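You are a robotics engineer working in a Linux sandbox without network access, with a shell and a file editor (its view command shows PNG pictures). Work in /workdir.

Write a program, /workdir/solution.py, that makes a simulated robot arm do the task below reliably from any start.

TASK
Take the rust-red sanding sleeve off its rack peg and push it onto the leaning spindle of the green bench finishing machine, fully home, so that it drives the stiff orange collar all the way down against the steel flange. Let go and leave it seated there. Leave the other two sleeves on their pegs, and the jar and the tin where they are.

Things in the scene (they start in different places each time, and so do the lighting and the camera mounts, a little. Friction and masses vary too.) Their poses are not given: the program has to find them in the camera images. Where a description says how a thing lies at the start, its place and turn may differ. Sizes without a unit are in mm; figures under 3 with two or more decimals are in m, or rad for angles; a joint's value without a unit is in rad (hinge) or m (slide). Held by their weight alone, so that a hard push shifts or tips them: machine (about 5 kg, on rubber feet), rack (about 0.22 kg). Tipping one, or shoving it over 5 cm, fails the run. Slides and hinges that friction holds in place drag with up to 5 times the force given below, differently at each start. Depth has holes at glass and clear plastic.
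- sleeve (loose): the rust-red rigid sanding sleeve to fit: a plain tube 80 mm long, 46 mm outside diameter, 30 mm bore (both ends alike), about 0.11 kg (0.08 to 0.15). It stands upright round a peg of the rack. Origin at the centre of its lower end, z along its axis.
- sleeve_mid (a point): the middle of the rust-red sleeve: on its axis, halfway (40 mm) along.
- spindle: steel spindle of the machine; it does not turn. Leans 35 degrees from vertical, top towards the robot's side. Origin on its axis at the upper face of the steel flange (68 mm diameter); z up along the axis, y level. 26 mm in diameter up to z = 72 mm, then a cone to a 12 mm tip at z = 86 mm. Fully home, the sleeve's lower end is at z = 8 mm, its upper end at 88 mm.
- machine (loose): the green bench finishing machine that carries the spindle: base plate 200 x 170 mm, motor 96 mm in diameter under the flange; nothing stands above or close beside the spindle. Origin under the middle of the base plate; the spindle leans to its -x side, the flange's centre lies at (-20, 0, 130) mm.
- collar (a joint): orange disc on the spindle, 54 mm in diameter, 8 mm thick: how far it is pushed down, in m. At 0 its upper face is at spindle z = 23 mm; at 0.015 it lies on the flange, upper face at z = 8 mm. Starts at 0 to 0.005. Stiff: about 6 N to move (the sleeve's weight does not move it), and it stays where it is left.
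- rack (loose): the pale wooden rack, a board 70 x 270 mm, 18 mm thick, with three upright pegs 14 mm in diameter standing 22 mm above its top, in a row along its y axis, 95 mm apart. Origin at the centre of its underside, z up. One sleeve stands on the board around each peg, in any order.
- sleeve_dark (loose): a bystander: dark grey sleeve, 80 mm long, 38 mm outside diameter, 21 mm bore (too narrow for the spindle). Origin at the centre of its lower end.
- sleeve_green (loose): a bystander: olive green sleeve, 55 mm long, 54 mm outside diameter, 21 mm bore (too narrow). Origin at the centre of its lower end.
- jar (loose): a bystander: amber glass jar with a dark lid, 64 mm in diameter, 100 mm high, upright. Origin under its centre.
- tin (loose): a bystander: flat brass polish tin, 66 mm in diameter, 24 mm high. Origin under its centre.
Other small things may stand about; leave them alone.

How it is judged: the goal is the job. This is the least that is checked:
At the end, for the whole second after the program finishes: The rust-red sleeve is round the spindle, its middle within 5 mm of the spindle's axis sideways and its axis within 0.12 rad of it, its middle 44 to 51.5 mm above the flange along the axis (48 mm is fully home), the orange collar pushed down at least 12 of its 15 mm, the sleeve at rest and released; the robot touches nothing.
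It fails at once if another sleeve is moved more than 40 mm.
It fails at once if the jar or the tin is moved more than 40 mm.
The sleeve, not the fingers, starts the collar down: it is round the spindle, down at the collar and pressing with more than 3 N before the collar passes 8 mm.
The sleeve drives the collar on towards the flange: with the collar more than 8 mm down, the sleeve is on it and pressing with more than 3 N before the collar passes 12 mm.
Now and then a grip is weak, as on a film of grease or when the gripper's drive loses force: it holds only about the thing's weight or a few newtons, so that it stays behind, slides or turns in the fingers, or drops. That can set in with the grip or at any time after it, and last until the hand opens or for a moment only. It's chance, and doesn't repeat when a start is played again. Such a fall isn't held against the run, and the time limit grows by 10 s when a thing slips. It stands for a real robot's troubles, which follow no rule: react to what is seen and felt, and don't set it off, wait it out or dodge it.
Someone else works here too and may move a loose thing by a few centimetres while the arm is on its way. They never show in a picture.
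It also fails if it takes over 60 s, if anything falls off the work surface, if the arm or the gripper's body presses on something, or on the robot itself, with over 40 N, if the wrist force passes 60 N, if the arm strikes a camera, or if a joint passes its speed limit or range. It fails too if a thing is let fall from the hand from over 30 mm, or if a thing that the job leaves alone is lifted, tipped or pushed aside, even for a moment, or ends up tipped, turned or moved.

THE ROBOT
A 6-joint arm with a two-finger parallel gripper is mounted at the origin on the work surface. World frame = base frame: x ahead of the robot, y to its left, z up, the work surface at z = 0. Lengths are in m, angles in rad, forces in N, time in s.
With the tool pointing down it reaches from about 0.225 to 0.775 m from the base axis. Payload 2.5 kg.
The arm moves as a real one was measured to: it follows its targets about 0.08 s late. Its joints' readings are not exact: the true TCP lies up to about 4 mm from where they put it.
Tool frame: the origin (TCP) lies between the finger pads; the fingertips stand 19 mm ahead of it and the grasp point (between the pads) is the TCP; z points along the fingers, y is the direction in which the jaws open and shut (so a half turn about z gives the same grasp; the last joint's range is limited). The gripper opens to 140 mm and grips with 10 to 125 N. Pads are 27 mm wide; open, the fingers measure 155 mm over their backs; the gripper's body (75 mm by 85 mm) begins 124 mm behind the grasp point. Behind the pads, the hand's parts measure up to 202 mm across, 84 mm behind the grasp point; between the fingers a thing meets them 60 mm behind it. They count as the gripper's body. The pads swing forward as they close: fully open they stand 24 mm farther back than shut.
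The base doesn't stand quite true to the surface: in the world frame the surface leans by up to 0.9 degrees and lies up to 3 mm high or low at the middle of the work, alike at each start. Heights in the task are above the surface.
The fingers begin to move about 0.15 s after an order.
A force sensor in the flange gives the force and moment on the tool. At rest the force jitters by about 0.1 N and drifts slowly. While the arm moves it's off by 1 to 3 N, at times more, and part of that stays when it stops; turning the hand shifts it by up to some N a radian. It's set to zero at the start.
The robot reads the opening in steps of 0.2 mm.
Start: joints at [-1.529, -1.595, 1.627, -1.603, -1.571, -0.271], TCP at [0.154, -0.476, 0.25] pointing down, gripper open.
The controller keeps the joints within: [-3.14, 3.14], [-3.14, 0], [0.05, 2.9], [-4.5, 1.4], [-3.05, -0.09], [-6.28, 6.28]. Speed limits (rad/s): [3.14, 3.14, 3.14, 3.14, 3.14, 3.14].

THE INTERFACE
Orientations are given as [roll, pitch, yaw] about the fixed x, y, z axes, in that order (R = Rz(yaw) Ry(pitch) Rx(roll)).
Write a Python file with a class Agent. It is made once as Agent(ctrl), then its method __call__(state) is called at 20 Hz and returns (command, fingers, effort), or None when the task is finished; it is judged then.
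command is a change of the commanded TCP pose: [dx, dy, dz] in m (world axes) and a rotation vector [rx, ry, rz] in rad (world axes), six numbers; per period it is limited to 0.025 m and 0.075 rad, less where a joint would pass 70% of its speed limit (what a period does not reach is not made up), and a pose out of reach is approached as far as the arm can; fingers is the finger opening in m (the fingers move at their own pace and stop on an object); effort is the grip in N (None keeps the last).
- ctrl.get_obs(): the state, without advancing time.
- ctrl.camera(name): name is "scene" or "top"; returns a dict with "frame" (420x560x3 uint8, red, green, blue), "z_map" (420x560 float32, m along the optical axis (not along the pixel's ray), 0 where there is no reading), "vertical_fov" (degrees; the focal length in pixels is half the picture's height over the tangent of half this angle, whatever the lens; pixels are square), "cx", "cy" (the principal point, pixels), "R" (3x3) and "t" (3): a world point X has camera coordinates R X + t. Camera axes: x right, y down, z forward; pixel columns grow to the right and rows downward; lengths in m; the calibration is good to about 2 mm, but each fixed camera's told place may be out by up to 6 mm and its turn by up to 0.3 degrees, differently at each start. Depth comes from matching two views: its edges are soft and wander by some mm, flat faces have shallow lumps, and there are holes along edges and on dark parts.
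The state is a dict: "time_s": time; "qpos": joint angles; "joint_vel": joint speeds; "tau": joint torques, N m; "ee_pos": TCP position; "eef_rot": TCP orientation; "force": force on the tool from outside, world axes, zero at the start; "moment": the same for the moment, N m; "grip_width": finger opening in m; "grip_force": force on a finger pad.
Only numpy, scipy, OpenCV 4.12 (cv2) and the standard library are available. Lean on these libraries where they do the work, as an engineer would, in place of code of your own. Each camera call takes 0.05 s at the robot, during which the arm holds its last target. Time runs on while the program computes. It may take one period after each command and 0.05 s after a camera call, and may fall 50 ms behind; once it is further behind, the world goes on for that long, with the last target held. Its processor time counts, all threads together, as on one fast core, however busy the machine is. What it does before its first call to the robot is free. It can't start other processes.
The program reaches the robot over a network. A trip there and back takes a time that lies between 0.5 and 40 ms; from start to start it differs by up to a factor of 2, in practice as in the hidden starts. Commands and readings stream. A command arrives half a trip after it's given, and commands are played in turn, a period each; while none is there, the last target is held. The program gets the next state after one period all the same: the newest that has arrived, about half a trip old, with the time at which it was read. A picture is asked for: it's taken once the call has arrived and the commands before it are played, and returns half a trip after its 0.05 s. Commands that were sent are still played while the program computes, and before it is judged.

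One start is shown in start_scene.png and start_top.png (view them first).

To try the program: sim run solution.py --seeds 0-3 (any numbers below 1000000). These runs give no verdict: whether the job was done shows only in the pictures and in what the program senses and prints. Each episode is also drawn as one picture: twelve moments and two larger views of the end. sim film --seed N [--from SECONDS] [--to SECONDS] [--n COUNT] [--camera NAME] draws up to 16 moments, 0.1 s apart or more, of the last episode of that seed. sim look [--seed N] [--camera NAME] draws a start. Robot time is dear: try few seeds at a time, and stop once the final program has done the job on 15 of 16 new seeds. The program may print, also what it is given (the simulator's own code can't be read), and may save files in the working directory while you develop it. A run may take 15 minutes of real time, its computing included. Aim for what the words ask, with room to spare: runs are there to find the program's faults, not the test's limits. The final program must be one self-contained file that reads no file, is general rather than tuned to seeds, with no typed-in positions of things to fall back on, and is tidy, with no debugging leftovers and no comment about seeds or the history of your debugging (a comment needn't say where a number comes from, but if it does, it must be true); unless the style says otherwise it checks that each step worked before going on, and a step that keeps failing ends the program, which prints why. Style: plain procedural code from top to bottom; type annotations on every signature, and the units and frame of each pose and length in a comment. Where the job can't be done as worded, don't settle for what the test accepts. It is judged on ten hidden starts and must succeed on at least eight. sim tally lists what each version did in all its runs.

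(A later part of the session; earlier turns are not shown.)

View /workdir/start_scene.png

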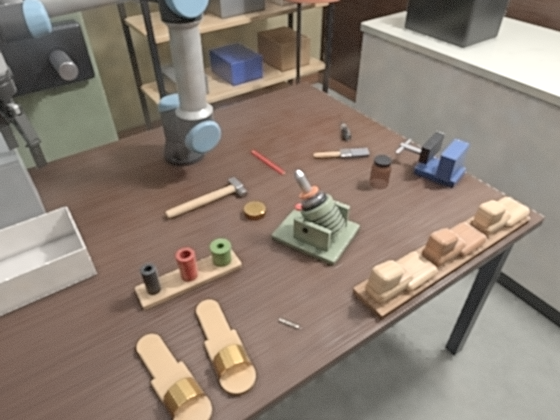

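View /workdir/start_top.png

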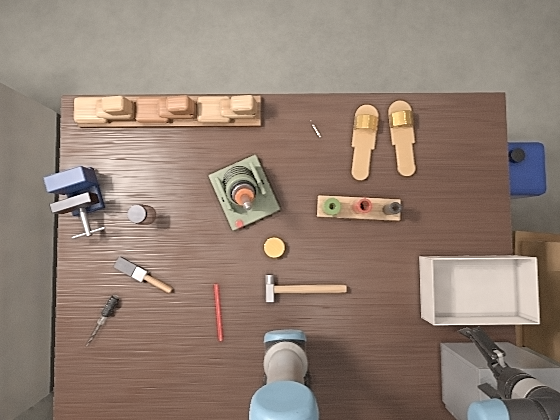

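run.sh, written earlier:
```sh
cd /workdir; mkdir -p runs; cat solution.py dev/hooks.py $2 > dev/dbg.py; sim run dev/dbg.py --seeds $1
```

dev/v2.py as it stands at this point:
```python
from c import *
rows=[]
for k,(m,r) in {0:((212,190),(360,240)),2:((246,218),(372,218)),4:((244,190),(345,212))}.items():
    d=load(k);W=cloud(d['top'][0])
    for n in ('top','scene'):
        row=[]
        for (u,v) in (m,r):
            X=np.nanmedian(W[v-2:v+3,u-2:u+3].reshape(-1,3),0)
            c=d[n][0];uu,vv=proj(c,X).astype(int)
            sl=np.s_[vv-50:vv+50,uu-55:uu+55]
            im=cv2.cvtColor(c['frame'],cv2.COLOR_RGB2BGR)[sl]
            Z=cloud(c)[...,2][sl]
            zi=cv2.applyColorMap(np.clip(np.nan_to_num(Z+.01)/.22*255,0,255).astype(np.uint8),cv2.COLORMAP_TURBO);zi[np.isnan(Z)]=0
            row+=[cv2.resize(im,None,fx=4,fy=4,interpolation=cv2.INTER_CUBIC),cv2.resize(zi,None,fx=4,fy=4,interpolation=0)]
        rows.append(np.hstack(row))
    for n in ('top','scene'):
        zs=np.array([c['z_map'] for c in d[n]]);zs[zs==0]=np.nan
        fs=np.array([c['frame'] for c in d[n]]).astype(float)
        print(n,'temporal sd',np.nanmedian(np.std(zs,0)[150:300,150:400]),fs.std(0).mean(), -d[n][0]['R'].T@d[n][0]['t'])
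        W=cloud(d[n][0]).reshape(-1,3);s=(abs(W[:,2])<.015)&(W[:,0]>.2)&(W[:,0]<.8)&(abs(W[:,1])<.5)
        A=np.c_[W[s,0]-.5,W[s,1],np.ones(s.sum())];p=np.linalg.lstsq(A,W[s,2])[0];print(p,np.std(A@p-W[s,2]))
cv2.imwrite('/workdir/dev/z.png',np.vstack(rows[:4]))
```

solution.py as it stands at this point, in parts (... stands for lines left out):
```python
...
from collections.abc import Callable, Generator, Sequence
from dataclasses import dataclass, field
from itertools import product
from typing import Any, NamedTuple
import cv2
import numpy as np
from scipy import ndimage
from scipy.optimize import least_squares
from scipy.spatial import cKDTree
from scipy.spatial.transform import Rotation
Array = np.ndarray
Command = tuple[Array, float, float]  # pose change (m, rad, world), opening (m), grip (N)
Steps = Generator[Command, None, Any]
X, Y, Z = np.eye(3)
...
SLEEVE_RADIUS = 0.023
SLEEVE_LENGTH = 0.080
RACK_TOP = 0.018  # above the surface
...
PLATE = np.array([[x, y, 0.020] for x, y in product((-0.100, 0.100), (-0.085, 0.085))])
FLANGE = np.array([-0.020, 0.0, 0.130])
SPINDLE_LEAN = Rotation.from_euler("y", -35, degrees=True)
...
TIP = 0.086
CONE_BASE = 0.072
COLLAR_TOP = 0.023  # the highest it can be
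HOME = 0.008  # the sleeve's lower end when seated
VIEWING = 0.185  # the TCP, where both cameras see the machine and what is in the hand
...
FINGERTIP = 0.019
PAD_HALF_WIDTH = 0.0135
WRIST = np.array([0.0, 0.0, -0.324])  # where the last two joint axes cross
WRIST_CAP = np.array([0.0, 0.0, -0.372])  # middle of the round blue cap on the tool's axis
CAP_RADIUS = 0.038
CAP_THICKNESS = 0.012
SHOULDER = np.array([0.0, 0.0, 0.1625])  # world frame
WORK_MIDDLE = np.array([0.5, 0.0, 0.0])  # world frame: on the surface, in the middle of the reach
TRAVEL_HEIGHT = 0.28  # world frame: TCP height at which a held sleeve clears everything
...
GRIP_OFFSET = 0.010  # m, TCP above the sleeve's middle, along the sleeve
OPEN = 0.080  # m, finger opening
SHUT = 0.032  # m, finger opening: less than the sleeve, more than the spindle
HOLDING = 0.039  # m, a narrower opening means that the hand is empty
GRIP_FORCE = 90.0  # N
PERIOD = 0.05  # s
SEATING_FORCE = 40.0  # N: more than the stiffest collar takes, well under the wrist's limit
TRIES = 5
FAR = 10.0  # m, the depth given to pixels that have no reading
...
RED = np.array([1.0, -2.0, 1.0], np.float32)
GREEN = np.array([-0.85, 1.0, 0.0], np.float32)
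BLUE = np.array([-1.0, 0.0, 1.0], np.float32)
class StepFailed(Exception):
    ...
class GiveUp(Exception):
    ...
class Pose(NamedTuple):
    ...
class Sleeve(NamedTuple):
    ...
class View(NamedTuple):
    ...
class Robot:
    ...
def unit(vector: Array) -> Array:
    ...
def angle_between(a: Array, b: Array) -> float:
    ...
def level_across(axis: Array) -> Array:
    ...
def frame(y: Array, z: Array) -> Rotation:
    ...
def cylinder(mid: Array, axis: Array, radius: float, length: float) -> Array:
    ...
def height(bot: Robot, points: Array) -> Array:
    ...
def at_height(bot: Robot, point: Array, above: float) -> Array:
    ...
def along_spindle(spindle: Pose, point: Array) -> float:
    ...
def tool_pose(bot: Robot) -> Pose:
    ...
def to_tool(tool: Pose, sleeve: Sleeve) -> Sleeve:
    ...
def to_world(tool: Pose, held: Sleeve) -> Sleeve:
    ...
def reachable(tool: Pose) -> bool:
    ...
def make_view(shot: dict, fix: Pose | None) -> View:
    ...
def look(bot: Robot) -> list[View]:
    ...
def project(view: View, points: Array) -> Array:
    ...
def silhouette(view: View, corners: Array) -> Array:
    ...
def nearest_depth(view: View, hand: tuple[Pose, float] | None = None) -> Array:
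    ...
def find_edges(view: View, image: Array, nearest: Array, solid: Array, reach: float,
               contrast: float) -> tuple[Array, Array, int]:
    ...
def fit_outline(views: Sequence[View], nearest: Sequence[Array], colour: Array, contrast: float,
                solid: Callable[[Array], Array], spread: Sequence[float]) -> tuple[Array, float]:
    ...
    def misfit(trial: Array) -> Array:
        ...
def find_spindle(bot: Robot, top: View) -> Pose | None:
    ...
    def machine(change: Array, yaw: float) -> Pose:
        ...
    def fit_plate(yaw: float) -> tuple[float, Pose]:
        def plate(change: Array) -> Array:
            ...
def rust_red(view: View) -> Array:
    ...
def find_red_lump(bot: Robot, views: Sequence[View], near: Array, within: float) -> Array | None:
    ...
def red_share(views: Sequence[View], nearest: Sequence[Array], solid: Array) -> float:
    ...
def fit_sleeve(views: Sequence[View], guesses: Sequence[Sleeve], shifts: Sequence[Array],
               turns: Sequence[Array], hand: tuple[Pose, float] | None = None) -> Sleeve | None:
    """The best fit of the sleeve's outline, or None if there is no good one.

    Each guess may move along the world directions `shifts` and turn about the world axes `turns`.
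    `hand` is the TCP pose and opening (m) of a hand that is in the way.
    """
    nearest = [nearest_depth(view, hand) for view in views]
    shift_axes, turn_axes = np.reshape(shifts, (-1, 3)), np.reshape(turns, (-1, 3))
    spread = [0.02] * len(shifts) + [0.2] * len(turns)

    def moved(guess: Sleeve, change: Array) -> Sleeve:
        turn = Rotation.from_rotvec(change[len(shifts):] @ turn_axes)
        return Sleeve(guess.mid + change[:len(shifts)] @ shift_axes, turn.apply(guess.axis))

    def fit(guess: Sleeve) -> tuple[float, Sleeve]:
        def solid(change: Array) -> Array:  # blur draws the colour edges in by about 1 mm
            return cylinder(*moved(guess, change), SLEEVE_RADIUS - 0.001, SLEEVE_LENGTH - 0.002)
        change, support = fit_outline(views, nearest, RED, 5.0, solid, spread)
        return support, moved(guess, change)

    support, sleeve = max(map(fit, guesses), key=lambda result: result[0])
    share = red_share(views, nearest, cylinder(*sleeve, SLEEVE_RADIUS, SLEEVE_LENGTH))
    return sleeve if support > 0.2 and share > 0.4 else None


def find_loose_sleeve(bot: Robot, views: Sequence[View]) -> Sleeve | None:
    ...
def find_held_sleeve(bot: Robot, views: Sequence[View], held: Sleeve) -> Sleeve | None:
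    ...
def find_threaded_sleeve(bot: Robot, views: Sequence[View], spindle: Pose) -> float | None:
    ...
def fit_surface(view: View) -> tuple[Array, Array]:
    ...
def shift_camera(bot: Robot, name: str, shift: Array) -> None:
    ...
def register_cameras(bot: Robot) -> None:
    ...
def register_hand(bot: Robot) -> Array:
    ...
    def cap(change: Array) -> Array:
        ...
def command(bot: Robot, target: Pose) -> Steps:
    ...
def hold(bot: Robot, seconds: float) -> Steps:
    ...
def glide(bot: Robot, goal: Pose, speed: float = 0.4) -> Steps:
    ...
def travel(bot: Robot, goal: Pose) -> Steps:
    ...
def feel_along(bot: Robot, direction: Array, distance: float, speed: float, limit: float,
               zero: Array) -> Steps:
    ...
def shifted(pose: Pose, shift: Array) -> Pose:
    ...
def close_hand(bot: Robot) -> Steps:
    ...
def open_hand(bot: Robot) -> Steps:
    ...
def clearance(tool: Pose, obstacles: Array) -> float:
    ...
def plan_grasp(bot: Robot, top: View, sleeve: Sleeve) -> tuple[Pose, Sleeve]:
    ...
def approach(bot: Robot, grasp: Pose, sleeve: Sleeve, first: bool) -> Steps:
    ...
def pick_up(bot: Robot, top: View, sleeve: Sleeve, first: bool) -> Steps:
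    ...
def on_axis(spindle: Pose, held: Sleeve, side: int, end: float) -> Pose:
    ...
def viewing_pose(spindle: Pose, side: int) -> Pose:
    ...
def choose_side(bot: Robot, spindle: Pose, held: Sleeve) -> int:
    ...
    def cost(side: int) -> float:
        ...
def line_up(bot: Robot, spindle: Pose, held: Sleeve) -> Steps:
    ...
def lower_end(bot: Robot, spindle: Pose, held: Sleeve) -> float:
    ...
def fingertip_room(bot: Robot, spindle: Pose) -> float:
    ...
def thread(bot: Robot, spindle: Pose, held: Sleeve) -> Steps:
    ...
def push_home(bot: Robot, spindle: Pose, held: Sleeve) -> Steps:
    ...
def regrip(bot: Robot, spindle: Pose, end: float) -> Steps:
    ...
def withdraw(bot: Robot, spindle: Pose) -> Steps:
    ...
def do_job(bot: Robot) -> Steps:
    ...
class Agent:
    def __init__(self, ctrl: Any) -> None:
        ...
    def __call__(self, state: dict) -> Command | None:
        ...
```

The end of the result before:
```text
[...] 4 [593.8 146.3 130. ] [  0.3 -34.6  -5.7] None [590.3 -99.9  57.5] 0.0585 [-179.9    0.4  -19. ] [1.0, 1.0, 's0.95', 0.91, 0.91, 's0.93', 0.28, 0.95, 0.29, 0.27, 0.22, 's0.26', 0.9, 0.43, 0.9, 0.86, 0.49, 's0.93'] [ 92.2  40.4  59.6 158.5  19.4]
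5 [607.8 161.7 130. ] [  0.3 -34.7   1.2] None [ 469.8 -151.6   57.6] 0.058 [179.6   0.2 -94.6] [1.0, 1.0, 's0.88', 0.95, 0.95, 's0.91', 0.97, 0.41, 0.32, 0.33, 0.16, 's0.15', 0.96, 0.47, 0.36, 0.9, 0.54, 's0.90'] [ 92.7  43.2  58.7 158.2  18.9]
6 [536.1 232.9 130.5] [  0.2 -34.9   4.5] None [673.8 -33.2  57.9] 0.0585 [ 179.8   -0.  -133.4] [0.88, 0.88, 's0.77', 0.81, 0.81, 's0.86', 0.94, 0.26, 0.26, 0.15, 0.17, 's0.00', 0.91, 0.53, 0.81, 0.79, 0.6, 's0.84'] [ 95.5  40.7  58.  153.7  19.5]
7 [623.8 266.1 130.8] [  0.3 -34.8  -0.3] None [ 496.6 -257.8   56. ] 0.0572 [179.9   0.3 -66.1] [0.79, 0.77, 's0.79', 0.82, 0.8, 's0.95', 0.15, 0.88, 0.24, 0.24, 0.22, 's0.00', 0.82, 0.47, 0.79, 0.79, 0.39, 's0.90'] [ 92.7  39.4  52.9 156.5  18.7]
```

```bash
cd /workdir; sed -i 's/share > 0.4 else/share > 0.5 else/' solution.py; bash dev/run.sh 0-3
```

```text
seed 0: ran (26.12 s, 0.53 s of it while the program computed)
  peaks (forces smoothed over 0.04 s; joint_speed as a share of its limit): {'wrist_N': 43.72, 'joint_speed': 0.67}
  printed:
      0.0  fit [ 9.4 -0.7 -0.1] 0.82 0.84 s0.92
      0.0  fit [-7.1  1.9  0.1] 0.96 0.96 s0.95
      0.0 find_spindle P[598.5 216.6 130.9] [  0.4 -34.5  -8. ] 0.14 0.96
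      0.0 find_threaded_sleeve None 0.21 0.20 0.20 s0.02
      0.0 find_loose_sleeve S[ 412.8 -335.8   56.2] ax[  0.7  -0.7 100. ] 0.91 0.58 0.89 0.91 0.51 s0.94
      0.0 plan_grasp P[ 412.9 -335.9   66.2] [ 179.5    0.3 -105.4] S[ 412.8 -335.8   56.2] ax[  0.7  -0.7 100. ] 
      3.0 register_hand [-6.5 -6.8 -0. ] 0.79
      3.0  fit [0.  0.1 0. ] 0.79 0.79 s0.93
      4.0  fit [0.1 0.3 0. ] 0.74 0.73 s0.91
      6.0  feel 12.0 went 12.0 side 0.0 Fa 0.6 Fl 0.9 False 
      7.5  fit [ 0.  0. 10.] 0.50 0.50 s0.90
     11.6 find_spindle P[592.  209.9 130.9] [  0.4 -34.5  -8.5] 0.11 0.80
     11.6 find_held_sleeve S[-9.  -1.2  9.3] ax[ -6.6  -0.  -99.8] 0.59 0.60 0.65 0.62 s0.97
     12.6 find_spindle P[591.9 209.9 130.9] [  0.4 -34.5  -8.3] 0.46 0.84
     12.6 find_held_sleeve S[-8.1 -1.7 10. ] ax[ -5.3  -0.  -99.9] 0.65 0.62 0.65 0.64 s0.97
     14.9  feel 33.0 went 33.0 side 0.0 Fa 1.1 Fl 1.3 False 
     16.2  feel 38.0 went 38.0 side 0.0 Fa 1.6 Fl 3.9 False 
     16.4 find_threaded_sleeve 30.0 0.64 0.63 0.60 s0.98
     20.9  feel 30.0 went 24.8 side 0.5 Fa 42.0 Fl 8.0 True [ 0  0  0  0 10 11 11 12 12 12 12 12 12 12 16 34 40  0]
     24.6 find_spindle P[592.  210.  130.9] [  0.4 -34.5  -8.9] 0.21 0.94
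     24.6 find_threaded_sleeve 5.7 0.75 0.74 0.55 s0.92
    the sleeve is home, its lower end seen 5.7 mm above the flange
     24.6 saved /workdir/runs/2176145.pkl
seed 1: ran (24.72 s, 0.53 s of it while the program computed)
  peaks (forces smoothed over 0.04 s; joint_speed as a share of its limit): {'wrist_N': 43.29, 'joint_speed': 0.56}
  printed:
      0.0  fit [1.2 4.6 0. ] 0.85 0.85 s0.78
      0.0  fit [-3.2  2.8  0. ] 0.83 0.83 s0.91
      0.0 find_spindle P[493.9 337.2 133.1] [  0.7 -35.1  27.9] 0.93 0.14
      0.0 find_threaded_sleeve None 0.29 0.28 0.20 s0.01
      0.0 find_loose_sleeve S[ 443.4 -183.1   56.5] ax[  0.3  -0.9 100. ] 0.86 0.50 0.77 0.77 0.49 s0.86
      0.0 plan_grasp P[ 443.4 -183.2   66.5] [179.7   0.5 -99.2] S[ 443.4 -183.1   56.5] ax[  0.3  -0.9 100. ] 
      3.4 register_hand [ 4.6 -9.2 -0. ] 0.99
      3.4  fit [0.1 0.2 0. ] 0.63 0.62 s0.88
      4.4  fit [0.2 0.2 0. ] 0.50 0.51 s0.83
      6.3  feel 12.0 went 12.0 side 0.0 Fa 0.2 Fl 0.8 False 
      7.9  fit None 0.19 0.19 s0.48
     11.5 find_spindle P[498.7 327.4 133. ] [  0.7 -35.1  28.1] 0.78 0.11
     11.5 find_held_sleeve S[-6.1  3.9  8.7] ax[  -2.3    0.  -100. ] 0.69 0.61 0.70 0.67 s0.96
     12.6 find_spindle P[498.4 327.6 133. ] [  0.7 -35.1  27.9] 0.78 0.13
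     12.6 find_held_sleeve S[-5.7  3.6  9.2] ax[  -0.7    0.  -100. ] 0.65 0.60 0.65 0.61 s0.97
     14.9  feel 33.0 went 33.0 side 0.0 Fa 1.4 Fl 4.1 False 
     16.2  feel 38.0 went 38.0 side 0.3 Fa 0.8 Fl 5.1 False 
     16.4 find_threaded_sleeve 27.7 0.48 0.48 0.48 s0.97
     20.6  feel 30.0 went 24.4 side 0.6 Fa 41.8 Fl 9.6 True [ 0  0  0  0  0 11 12 12 12 13 13 12 13 12 22 38 42]
     23.2 find_spindle P[498.2 327.6 133. ] [  0.7 -35.1  29.6] 0.75 0.27
     23.2 find_threaded_sleeve 3.0 0.78 0.78 0.81 s0.93
    the sleeve is home, its lower end seen 3.0 mm above the flange
     23.2 saved /workdir/runs/2176099.pkl
seed 2: stopped at 80.00 s: out of time (80.0 s, 1.0 s of it while the program computed)
  peaks (forces smoothed over 0.04 s; joint_speed as a share of its limit): {'wrist_N': 36.68, 'joint_speed': 0.57}
  printed:
      0.0  fit [ 9.  -5.5 -0.1] 0.91 0.86 s0.86
      0.0  fit [-7.1  3.8  0. ] 0.98 0.99 s0.95
      0.0 find_spindle P[505.9 116.  130.9] [  0.5 -34.8  -5.4] 0.35 0.97
      0.0 find_threaded_sleeve None 0.22 0.19 0.17 s0.05
      0.0 find_loose_sleeve S[ 611.9 -234.7   56.3] ax[  0.2  -0.8 100. ] 0.92 0.62 0.40 0.88 0.55 s0.93
      0.0 plan_grasp P[ 611.9 -234.8   66.3] [179.9   0.4 -90.6] S[ 611.9 -234.7   56.3] ax[  0.2  -0.8 100. ] 
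      3.9 register_hand [-3.6 -4.2 -0. ] 0.88
      3.9  fit [-0.2  0.3  0. ] 0.66 0.66 s0.91
      4.9  fit [0.1 0.  0. ] 0.58 0.58 s0.89
      6.8  feel 12.0 went 12.0 side 0.0 Fa 0.3 Fl 0.9 False 
      8.4  fit [0.  0.  1.9] 0.41 0.41 s0.75
    the sleeve stayed behind: gripping again
     11.1  fit [0.  0.  2.2] 0.41 0.41 s0.80
    the sleeve stayed behind: gripping again
     13.7  fit [0.  0.  2.5] 0.36 0.33 s0.81
    the sleeve stayed behind: gripping again
    the sleeve does not come with the hand
     19.7 find_spindle P[502.6 111.8 130.9] [  0.5 -34.8  -5.3] 0.44 0.97
     19.7 find_threaded_sleeve None 0.22 0.25 0.19 s0.06
     20.2 find_loose_sleeve S[ 608.  -244.1   57. ] ax[  0.2  -0.8 100. ] 0.95 0.59 0.45 0.62 0.52 s0.92
     20.2 plan_grasp P[ 608.  -244.2   67. ] [ 179.8    0.4 -105.6] S[ 608.  -244.1   57. ] ax[  0.2  -0.8 100. ] 
     24.3  fit [-0.9  0.4  0. ] 0.61 0.60 s0.91
     25.1  fit [ 0.1 -0.2  0. ] 0.54 0.58 s0.88
     27.1  feel 12.0 went 12.0 side 0.0 Fa 1.0 Fl 0.7 False 
     28.0 GRIPFORCE 49.84722014050931 0.0437
     28.6  fit [0. 0. 0.] 0.41 0.41 s0.65
    the sleeve stayed behind: gripping again
     28.6 GRIPFORCE 28.69355330709368 0.044160000000000005
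     31.3  fit [0.  0.  0.2] 0.27 0.28 s0.66
    the sleeve stayed behind: gripping again
     33.9  fit [ 0.   0.  -0.5] 0.30 0.29 s0.68
    the sleeve stayed behind: gripping again
    the sleeve does not come with the hand
     39.9 find_spindle P[502.5 111.9 130.9] [  0.5 -34.8  -5.6] 0.35 0.97
     39.9 find_threaded_sleeve None 0.21 0.23 0.17 s0.05
     40.4 find_loose_sleeve S[ 609.  -242.8   54.9] ax[  0.2  -0.8 100. ] 0.93 0.58 0.46 0.54 0.49 s0.93
     40.4 plan_grasp P[ 609.  -242.8   64.9] [179.9   0.4 -90.6] S[ 609.  -242.8   54.9] ax[  0.2  -0.8 100. ] 
     44.5  fit [-0.3  0.2  0. ] 0.70 0.70 s0.90
     45.3  fit [ 0.3 -0.1  0. ] 0.59 0.59 s0.87
     47.2  feel 12.0 went 12.0 side 0.0 Fa 0.6 Fl 0.9 False 
     48.8  fit [0.  0.  2.8] 0.40 0.41 s0.67
    the sleeve stayed behind: gripping again
     51.4  fit [0.  0.  2.5] 0.41 0.41 s0.70
    the sleeve stayed behind: gripping again
     54.1  fit [0.  0.  2.3] 0.41 0.41 s0.71
    the sleeve stayed behind: gripping again
    the sleeve does not come with the hand
     60.1 find_spindle P[502.7 112.  130.9] [  0.5 -34.8  -5.5] 0.35 0.97
     60.1 find_threaded_sleeve None 0.34 0.22 0.17 s0.01
     60.6 find_loose_sleeve S[ 610.5 -243.8   56.3] ax[  0.2  -0.8 100. ] 0.95 0.58 0.46 0.58 0.40 s0.91
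     60.6 plan_grasp P[ 610.5 -243.9   66.3] [ 179.6    0.1 -150.6] S[ 610.5 -243.8   56.3] ax[  0.2  -0.8 100. ] 
     64.7  fit [0.  0.6 0. ] 0.56 0.56 s0.93
     65.5  fit [ 1.4 -1.   0. ] 0.51 0.50 s0.91
     67.5  feel 12.0 went 12.0 side 0.0 Fa 0.5 Fl 0.8 False 
     69.1  fit None 0.09 0.11 s0.79
     69.3 GRIPFORCE 9.69702907546889 0.04462
     69.3 GRIPFORCE 88.77209078158188 0.04278
     72.5 find_spindle P[502.7 111.6 130.9] [  0.5 -34.8  -5.6] 0.33 0.89
     72.5 find_held_sleeve S[ 4.1 -0.3 14.9] ax[  4.7   0.  -99.9] 0.66 0.35 0.66 0.57 s0.99
     73.4 find_spindle P[502.4 111.4 130.9] [  0.5 -34.8  -5.2] 0.38 0.87
     73.4 find_held_sleeve S[ 2.5 -0.3 14.5] ax[ -4.4   0.  -99.9] 0.71 0.38 0.71 0.51 s0.99
     75.7  feel 33.0 went 33.0 side 0.0 Fa 0.6 Fl 1.5 False 
     77.0  feel 38.0 went 38.0 side 0.0 Fa 0.3 Fl 1.6 False 
     77.2 find_threaded_sleeve 29.2 0.62 0.62 0.62 s0.99
seed 3: stopped at 61.41 s: the program stopped with an error, or used up its computing time (61.41 s, 0.88 s of it while the program computed)
  peaks (forces smoothed over 0.04 s; joint_speed as a share of its limit): {'wrist_N': 43.06, 'joint_speed': 0.65}; upsets: ['machine was moved 25 mm at 49.3 s']
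  printed:
    Traceback (most recent call last):
      File "/workdir/dev/dbg.py", line 886, in __call__
        _pk.dump((_LOG,[(t,[tuple(v[:3])+(tuple(v.camera),)+tuple(v[4:]) for v in vs],[tuple(g) for g in gs],sh,tu,h and (tuple(h[0]),h[1]),r and tuple(r)) for t,vs,gs,sh,tu,h,r in _SH]),open(n,'wb'))
        ~~~~~~~~^^^^^^^^^^^^^^^^^^^^^^^^^^^^^^^^^^^^^^^^^^^^^^^^^^^^^^^^^^^^^^^^^^^^^^^^^^^^^^^^^^^^^^^^^^^^^^^^^^^^^^^^^^^^^^^^^^^^^^^^^^^^^^^^^^^^^^^^^^^^^^^^^^^^^^^^^^^^^^^^^^^^^^^^^^^^^^^^^^^^^^^^
    OSError: [Errno 27] File too large
      0.0  fit [ 1.1 -4.1 -0. ] 0.94 0.94 s0.83
      0.0  fit [-5.6  5.1  0. ] 1.00 1.00 s0.97
      0.0 find_spindle P[582.6 104.9 129.9] [  0.2 -34.8  13.1] 0.97 0.39
      0.0 find_threaded_sleeve None 0.35 0.24 0.28 s0.03
      0.0 find_loose_sleeve S[ 458.1 -176.6   58.2] ax[  0.3  -0.2 100. ] 1.00 0.53 0.95 0.80 0.58 s0.94
      0.0 plan_grasp P[ 458.2 -176.6   68.2] [ 179.8    0.  -114.7] S[ 458.1 -176.6   58.2] ax[  0.3  -0.2 100. ] 
      3.5 register_hand [-1.5 -1.2 -0. ] 0.97
      3.5  fit [ 0.3 -0.6  0. ] 0.69 0.69 s0.96
      4.5  fit [0.3 0.1 0. ] 0.56 0.56 s0.95
      6.4  feel 12.0 went 12.0 side 0.0 Fa 0.6 Fl 1.0 False 
      7.8 GRIPFORCE 27.576188809471205 0.044160000000000005
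      7.9 GRIPFORCE 88.71022219264916 0.04278
      8.0  fit [0.  0.  5.1] 0.38 0.38 s0.84
    the sleeve stayed behind: gripping again
     10.6  fit [0.  0.  6.9] 0.38 0.38 s0.90
    the sleeve stayed behind: gripping again
     12.6 GRIPFORCE 27.44078379124403 0.044160000000000005
     13.2  fit [ 0.   0.  -5.8] 0.40 0.40 s0.89
    the sleeve stayed behind: gripping again
     13.2 GRIPFORCE 4.124195750191575 0.04462
    the sleeve does not come with the hand
     18.8 find_spindle P[581.4 103.6 129.9] [  0.2 -34.8  13.2] 0.97 0.40
     18.8 find_threaded_sleeve None 0.33 0.31 0.23 s0.03
     19.4 find_loose_sleeve S[ 462.9 -179.3   58.4] ax[  0.3  -0.2 100. ] 0.96 0.48 0.42 0.90 0.52 s0.94
     19.4 plan_grasp P[ 462.9 -179.3   68.4] [ 179.8   -0.1 -144.7] S[ 462.9 -179.3   58.4] ax[  0.3  -0.2 100. ] 
     23.0  fit [ 0.5 -0.2  0. ] 0.65 0.65 s0.95
     23.8  fit [-0.3 -0.1  0. ] 0.57 0.57 s0.96
     25.7  feel 12.0 went 12.0 side 0.0 Fa 0.5 Fl 1.0 False 
     27.3  fit [0.  0.  6.4] 0.23 0.22 s0.91
    the sleeve stayed behind: gripping again
     30.0  fit [0.  0.  5.9] 0.30 0.30 s0.91
    the sleeve stayed behind: gripping again
     32.6  fit [0.  0.  5.8] 0.38 0.38 s0.91
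    the sleeve stayed behind: gripping again
    the sleeve does not come with the hand
     38.2 find_spindle P[581.1 103.5 129.9] [  0.2 -34.8  13.3] 0.97 0.41
     38.2 find_threaded_sleeve None 0.29 0.33 0.32 s0.03
     38.7 find_loose_sleeve S[ 462.3 -178.9   58. ] ax[  0.3  -0.2 100. ] 0.96 0.53 0.74 0.37 0.55 s0.93
     38.7 plan_grasp P[ 462.3 -178.9   68. ] [ 179.8    0.  -114.7] S[ 462.3 -178.9   58. ] ax[  0.3  -0.2 100. ] 
     42.4  fit [ 0.7 -0.1  0. ] 0.72 0.72 s0.93
     43.2  fit [ 0.2 -0.   0. ] 0.62 0.61 s0.92
     45.1  feel 12.0 went 12.0 side 0.0 Fa 0.0 Fl 0.8 False 
     46.7  fit [0.  0.  7.3] 0.42 0.43 s0.87
     49.7 find_spindle P[568.3 125.3 130. ] [  0.2 -34.8  12.7] 0.86 0.34
     49.7 find_held_sleeve S[-5.6 -2.4 11.2] ax[  -0.1    0.  -100. ] 0.68 0.58 0.68 0.39 s1.00
     50.8 find_spindle P[568.3 125.3 130. ] [  0.2 -34.8  12.5] 0.87 0.31
     50.8 find_held_sleeve S[-5.  -2.4 11.5] ax[  -0.    0. -100.] 0.67 0.67 0.67 0.32 s1.00
     53.1  feel 33.0 went 33.0 side 0.0 Fa 1.3 Fl 0.9 False 
     54.5  feel 38.0 went 38.0 side 0.0 Fa 1.3 Fl 0.9 False 
     54.7 find_threaded_sleeve 29.2 0.64 0.64 0.64 s0.99
     58.7  feel 30.0 went 25.0 side 0.4 Fa 42.9 Fl 9.2 True [ 0  0  0  0  0  0 -1 12 12 11 11 12 12 12 29 42]
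     61.2 find_spindle P[568.9 125.  130. ] [  0.2 -34.8  13.3] 0.97 0.46
     61.2 find_threaded_sleeve 4.6 0.88 0.88 0.88 s0.99
    the sleeve is home, its lower end seen 4.6 mm above the flange
     61.2 saved /workdir/runs/2176775.pkl
seed 0 drawn, picture: /workdir/pics/film_13_0.png
seed 1 drawn, picture: /workdir/pics/film_13_1.png
seed 2 drawn, picture: /workdir/pics/film_13_2.png
seed 3 drawn, picture: /workdir/pics/film_13_3.png
4 run
```

```bash
cd /workdir; wc -l solution.py; ls -la runs; sim film --seed 2 --from 6.5 --to 9.5 --n 12; cat > dev/show.py <<'E'
import sys,pickle;sys.path.insert(0,'/workdir')
from solution import *
log,sh=pickle.load(open(sys.argv[1],'rb'));T=[]
for i in map(int,sys.argv[2:]):
    t,vs,gs,_,_,h,r=sh[i]
    for v in vs:
        v=View(*v[:3],Pose(*v[3]),*v[4:]);s=r or gs[0];uv=project(v,cylinder(*s,.023,.08))[:,:2];o=uv.mean(0).astype(int)-37;S=6
        im=cv2.resize(np.ascontiguousarray(v.rgb[o[1]:o[1]+75,o[0]:o[0]+75,::-1]),None,fx=S,fy=S,interpolation=cv2.INTER_CUBIC)
        cv2.polylines(im,[cv2.convexHull(((uv-o+.5)*S-.5).round().astype(np.int32))],True,(255,255,0) if r else (0,0,255),1)
        n=nearest_depth(v,h and (Pose(*h[0]),h[1]));E=find_edges(v,v.rgb.astype(np.float32)@RED,n,cylinder(*s,.022,.078),3,5)
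        for p in E[0]: cv2.circle(im,tuple(((p-o+.5)*S-.5).round().astype(int)),2,(255,0,0),-1)
        m=cv2.resize((n[o[1]:o[1]+75,o[0]:o[0]+75]==0).astype(np.uint8),None,fx=S,fy=S,interpolation=0);cv2.drawContours(im,cv2.findContours(m,0,1)[0],-1,(0,255,0))
        cv2.putText(im,f'{i} {t}',(5,20),0,.7,(0,255,255));T.append(im)
T+=[T[0]*0]*(-len(T)%4)
cv2.imwrite('/workdir/dev/z.png',np.vstack([np.hstack(T[i:i+4]) for i in range(0,len(T),4)]))
E
python3 dev/show.py runs/2176145.pkl 5 6 7 8 9 10; python3 -c "
import pickle,numpy as np
log,_=pickle.load(open('runs/2176145.pkl','rb'))
for st,p,w in log:
    if 5.9<st['time_s']<8.2: print(round(st['time_s'],2),round(w,4),round(st['grip_width'],4),round(st['grip_force'],1),st['force'].round(1),(st['ee_pos']*1e3).round(1))
"
```

View /workdir/dev/z.png

```text
842 solution.py
total 126680
drwxr-xr-x 2 agent agent     4096 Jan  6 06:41 .
drwxr-xr-x 6 agent agent     4096 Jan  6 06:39 ..
-rw-r--r-- 1 agent agent 31292326 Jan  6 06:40 2176099.pkl
-rw-r--r-- 1 agent agent 31306173 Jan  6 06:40 2176145.pkl
-rw-r--r-- 1 agent agent 67108864 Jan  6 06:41 2176775.pkl
picture: /workdir/pics/part_0_2.png
5.95 0.08 0.08 0.0 [ 4.7 -2.3  0. ] [ 406.5 -342.3   67.5]
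6.0 0.08 0.08 0.0 [ 4.7 -1.7  0.1] [ 406.4 -342.3   66.6]
6.05 0.08 0.08 0.0 [ 4.  -2.  -0.1] [ 406.4 -342.3   66.2]
6.1 0.08 0.08 0.0 [ 4.1 -1.4 -0. ] [ 406.4 -342.3   66.2]
6.15 0.066 0.08 0.0 [ 4.3 -1.8 -0.3] [ 406.5 -342.3   66.2]
6.2 0.0629 0.08 0.0 [ 4.2 -1.7 -0.1] [ 406.5 -342.3   66.2]
6.25 0.0597 0.08 0.0 [ 4.1 -1.7 -0.1] [ 406.5 -342.3   66.2]
6.3 0.0566 0.0777 0.0 [ 4.1 -1.8 -0.2] [ 406.5 -342.3   66.2]
6.35 0.0534 0.066 0.0 [ 4.2 -1.6 -0.1] [ 406.5 -342.3   66.2]
6.4 0.0503 0.061 0.0 [ 4.1 -1.9 -0.3] [ 406.5 -342.3   66.2]
6.45 0.0471 0.058 0.0 [ 4.1 -1.7 -0.2] [ 406.5 -342.3   66.2]
6.5 0.044 0.0547 0.0 [ 4.3 -1.5 -0.2] [ 406.5 -342.3   66.2]
6.55 0.032 0.0515 0.0 [ 4.2 -1.8 -0.2] [ 406.5 -342.3   66.2]
6.6 0.032 0.0485 0.8 [ 2.  -1.6  1.3] [ 406.5 -342.3   66.2]
6.65 0.032 0.0455 16.6 [ 3.8 -0.4 10.7] [ 406.5 -342.3   66.2]
6.7 0.032 0.0439 80.9 [ 3.2  0.6 14.2] [ 406.6 -342.5   66.4]
6.75 0.032 0.0435 88.2 [ 4.2 -0.6  6.5] [ 406.6 -342.6   66.6]
6.8 0.032 0.0435 88.2 [ 3.9 -0.7  6.2] [ 406.6 -342.6   66.6]
6.85 0.032 0.0435 88.2 [ 4.1 -0.9  6.1] [ 406.6 -342.6   66.6]
6.9 0.032 0.0435 88.2 [ 3.7 -1.1  6.2] [ 406.6 -342.6   66.6]
6.95 0.032 0.0435 88.2 [ 3.8 -0.7  6.1] [ 406.6 -342.6   66.6]
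7.0 0.032 0.0435 88.6 [ 4.8 -1.5  0.8] [ 406.6 -342.5   66.7]
7.05 0.032 0.0435 88.8 [ 4.2 -1.9 -1.6] [ 406.4 -342.3   67. ]
7.1 0.032 0.0435 88.8 [ 4.  -1.2 -1.4] [ 406.4 -342.2   68.3]
7.15 0.032 0.0435 88.8 [ 4.1 -1.5 -0.8] [ 406.4 -342.2   70.3]
7.2 0.032 0.0435 88.8 [ 4.1 -1.3 -1.4] [ 406.4 -342.2   72.9]
7.25 0.032 0.0435 88.8 [ 4.2 -1.9 -2.2] [ 406.4 -342.3   75.5]
7.3 0.032 0.0435 88.8 [ 4.3 -2.4 -1.3] [ 406.5 -342.3   77.7]
7.35 0.032 0.0435 88.8 [ 4.5 -2.2 -0.6] [ 406.5 -342.4   79.2]
7.4 0.032 0.0435 88.8 [ 4.2 -2.4 -0.8] [ 406.5 -342.4   80. ]
7.45 0.032 0.0435 88.8 [ 4.4 -2.5 -1.3] [ 406.5 -342.3   80.1]
7.5 0.032 0.0435 88.8 [ 4.4 -2.6 -1.4] [ 406.5 -342.3   80.1]
7.55 0.032 0.0435 88.8 [ 4.3 -2.2 -1.3] [ 406.4 -342.3   80.1]
7.77 0.032 0.0435 88.8 [ 4.6 -2.3 -1.5] [ 406.4 -342.3   80.1]
7.82 0.032 0.0435 88.8 [ 4.5 -2.1 -1.9] [ 406.4 -342.2   80.3]
7.87 0.032 0.0435 88.8 [ 4.6 -2.1 -2. ] [ 406.3 -342.1   81.6]
7.92 0.032 0.0435 88.8 [ 4.2 -0.6 -2.1] [ 406.2 -342.    84.8]
7.97 0.032 0.0435 88.8 [ 3.8 -2.2 -2.1] [ 406.2 -342.    90. ]
8.02 0.032 0.0435 88.8 [ 3.9 -2.5 -2.3] [ 406.3 -342.1   97.3]
8.07 0.032 0.0435 88.8 [ 3.4 -1.2 -2.2] [ 406.3 -342.1  106.4]
8.12 0.032 0.0435 88.8 [ 3.4 -1.9 -1.6] [ 406.3 -342.2  117.2]
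8.17 0.032 0.0435 88.8 [ 2.8 -2.2 -1.6] [ 406.4 -342.2  129.4]
```

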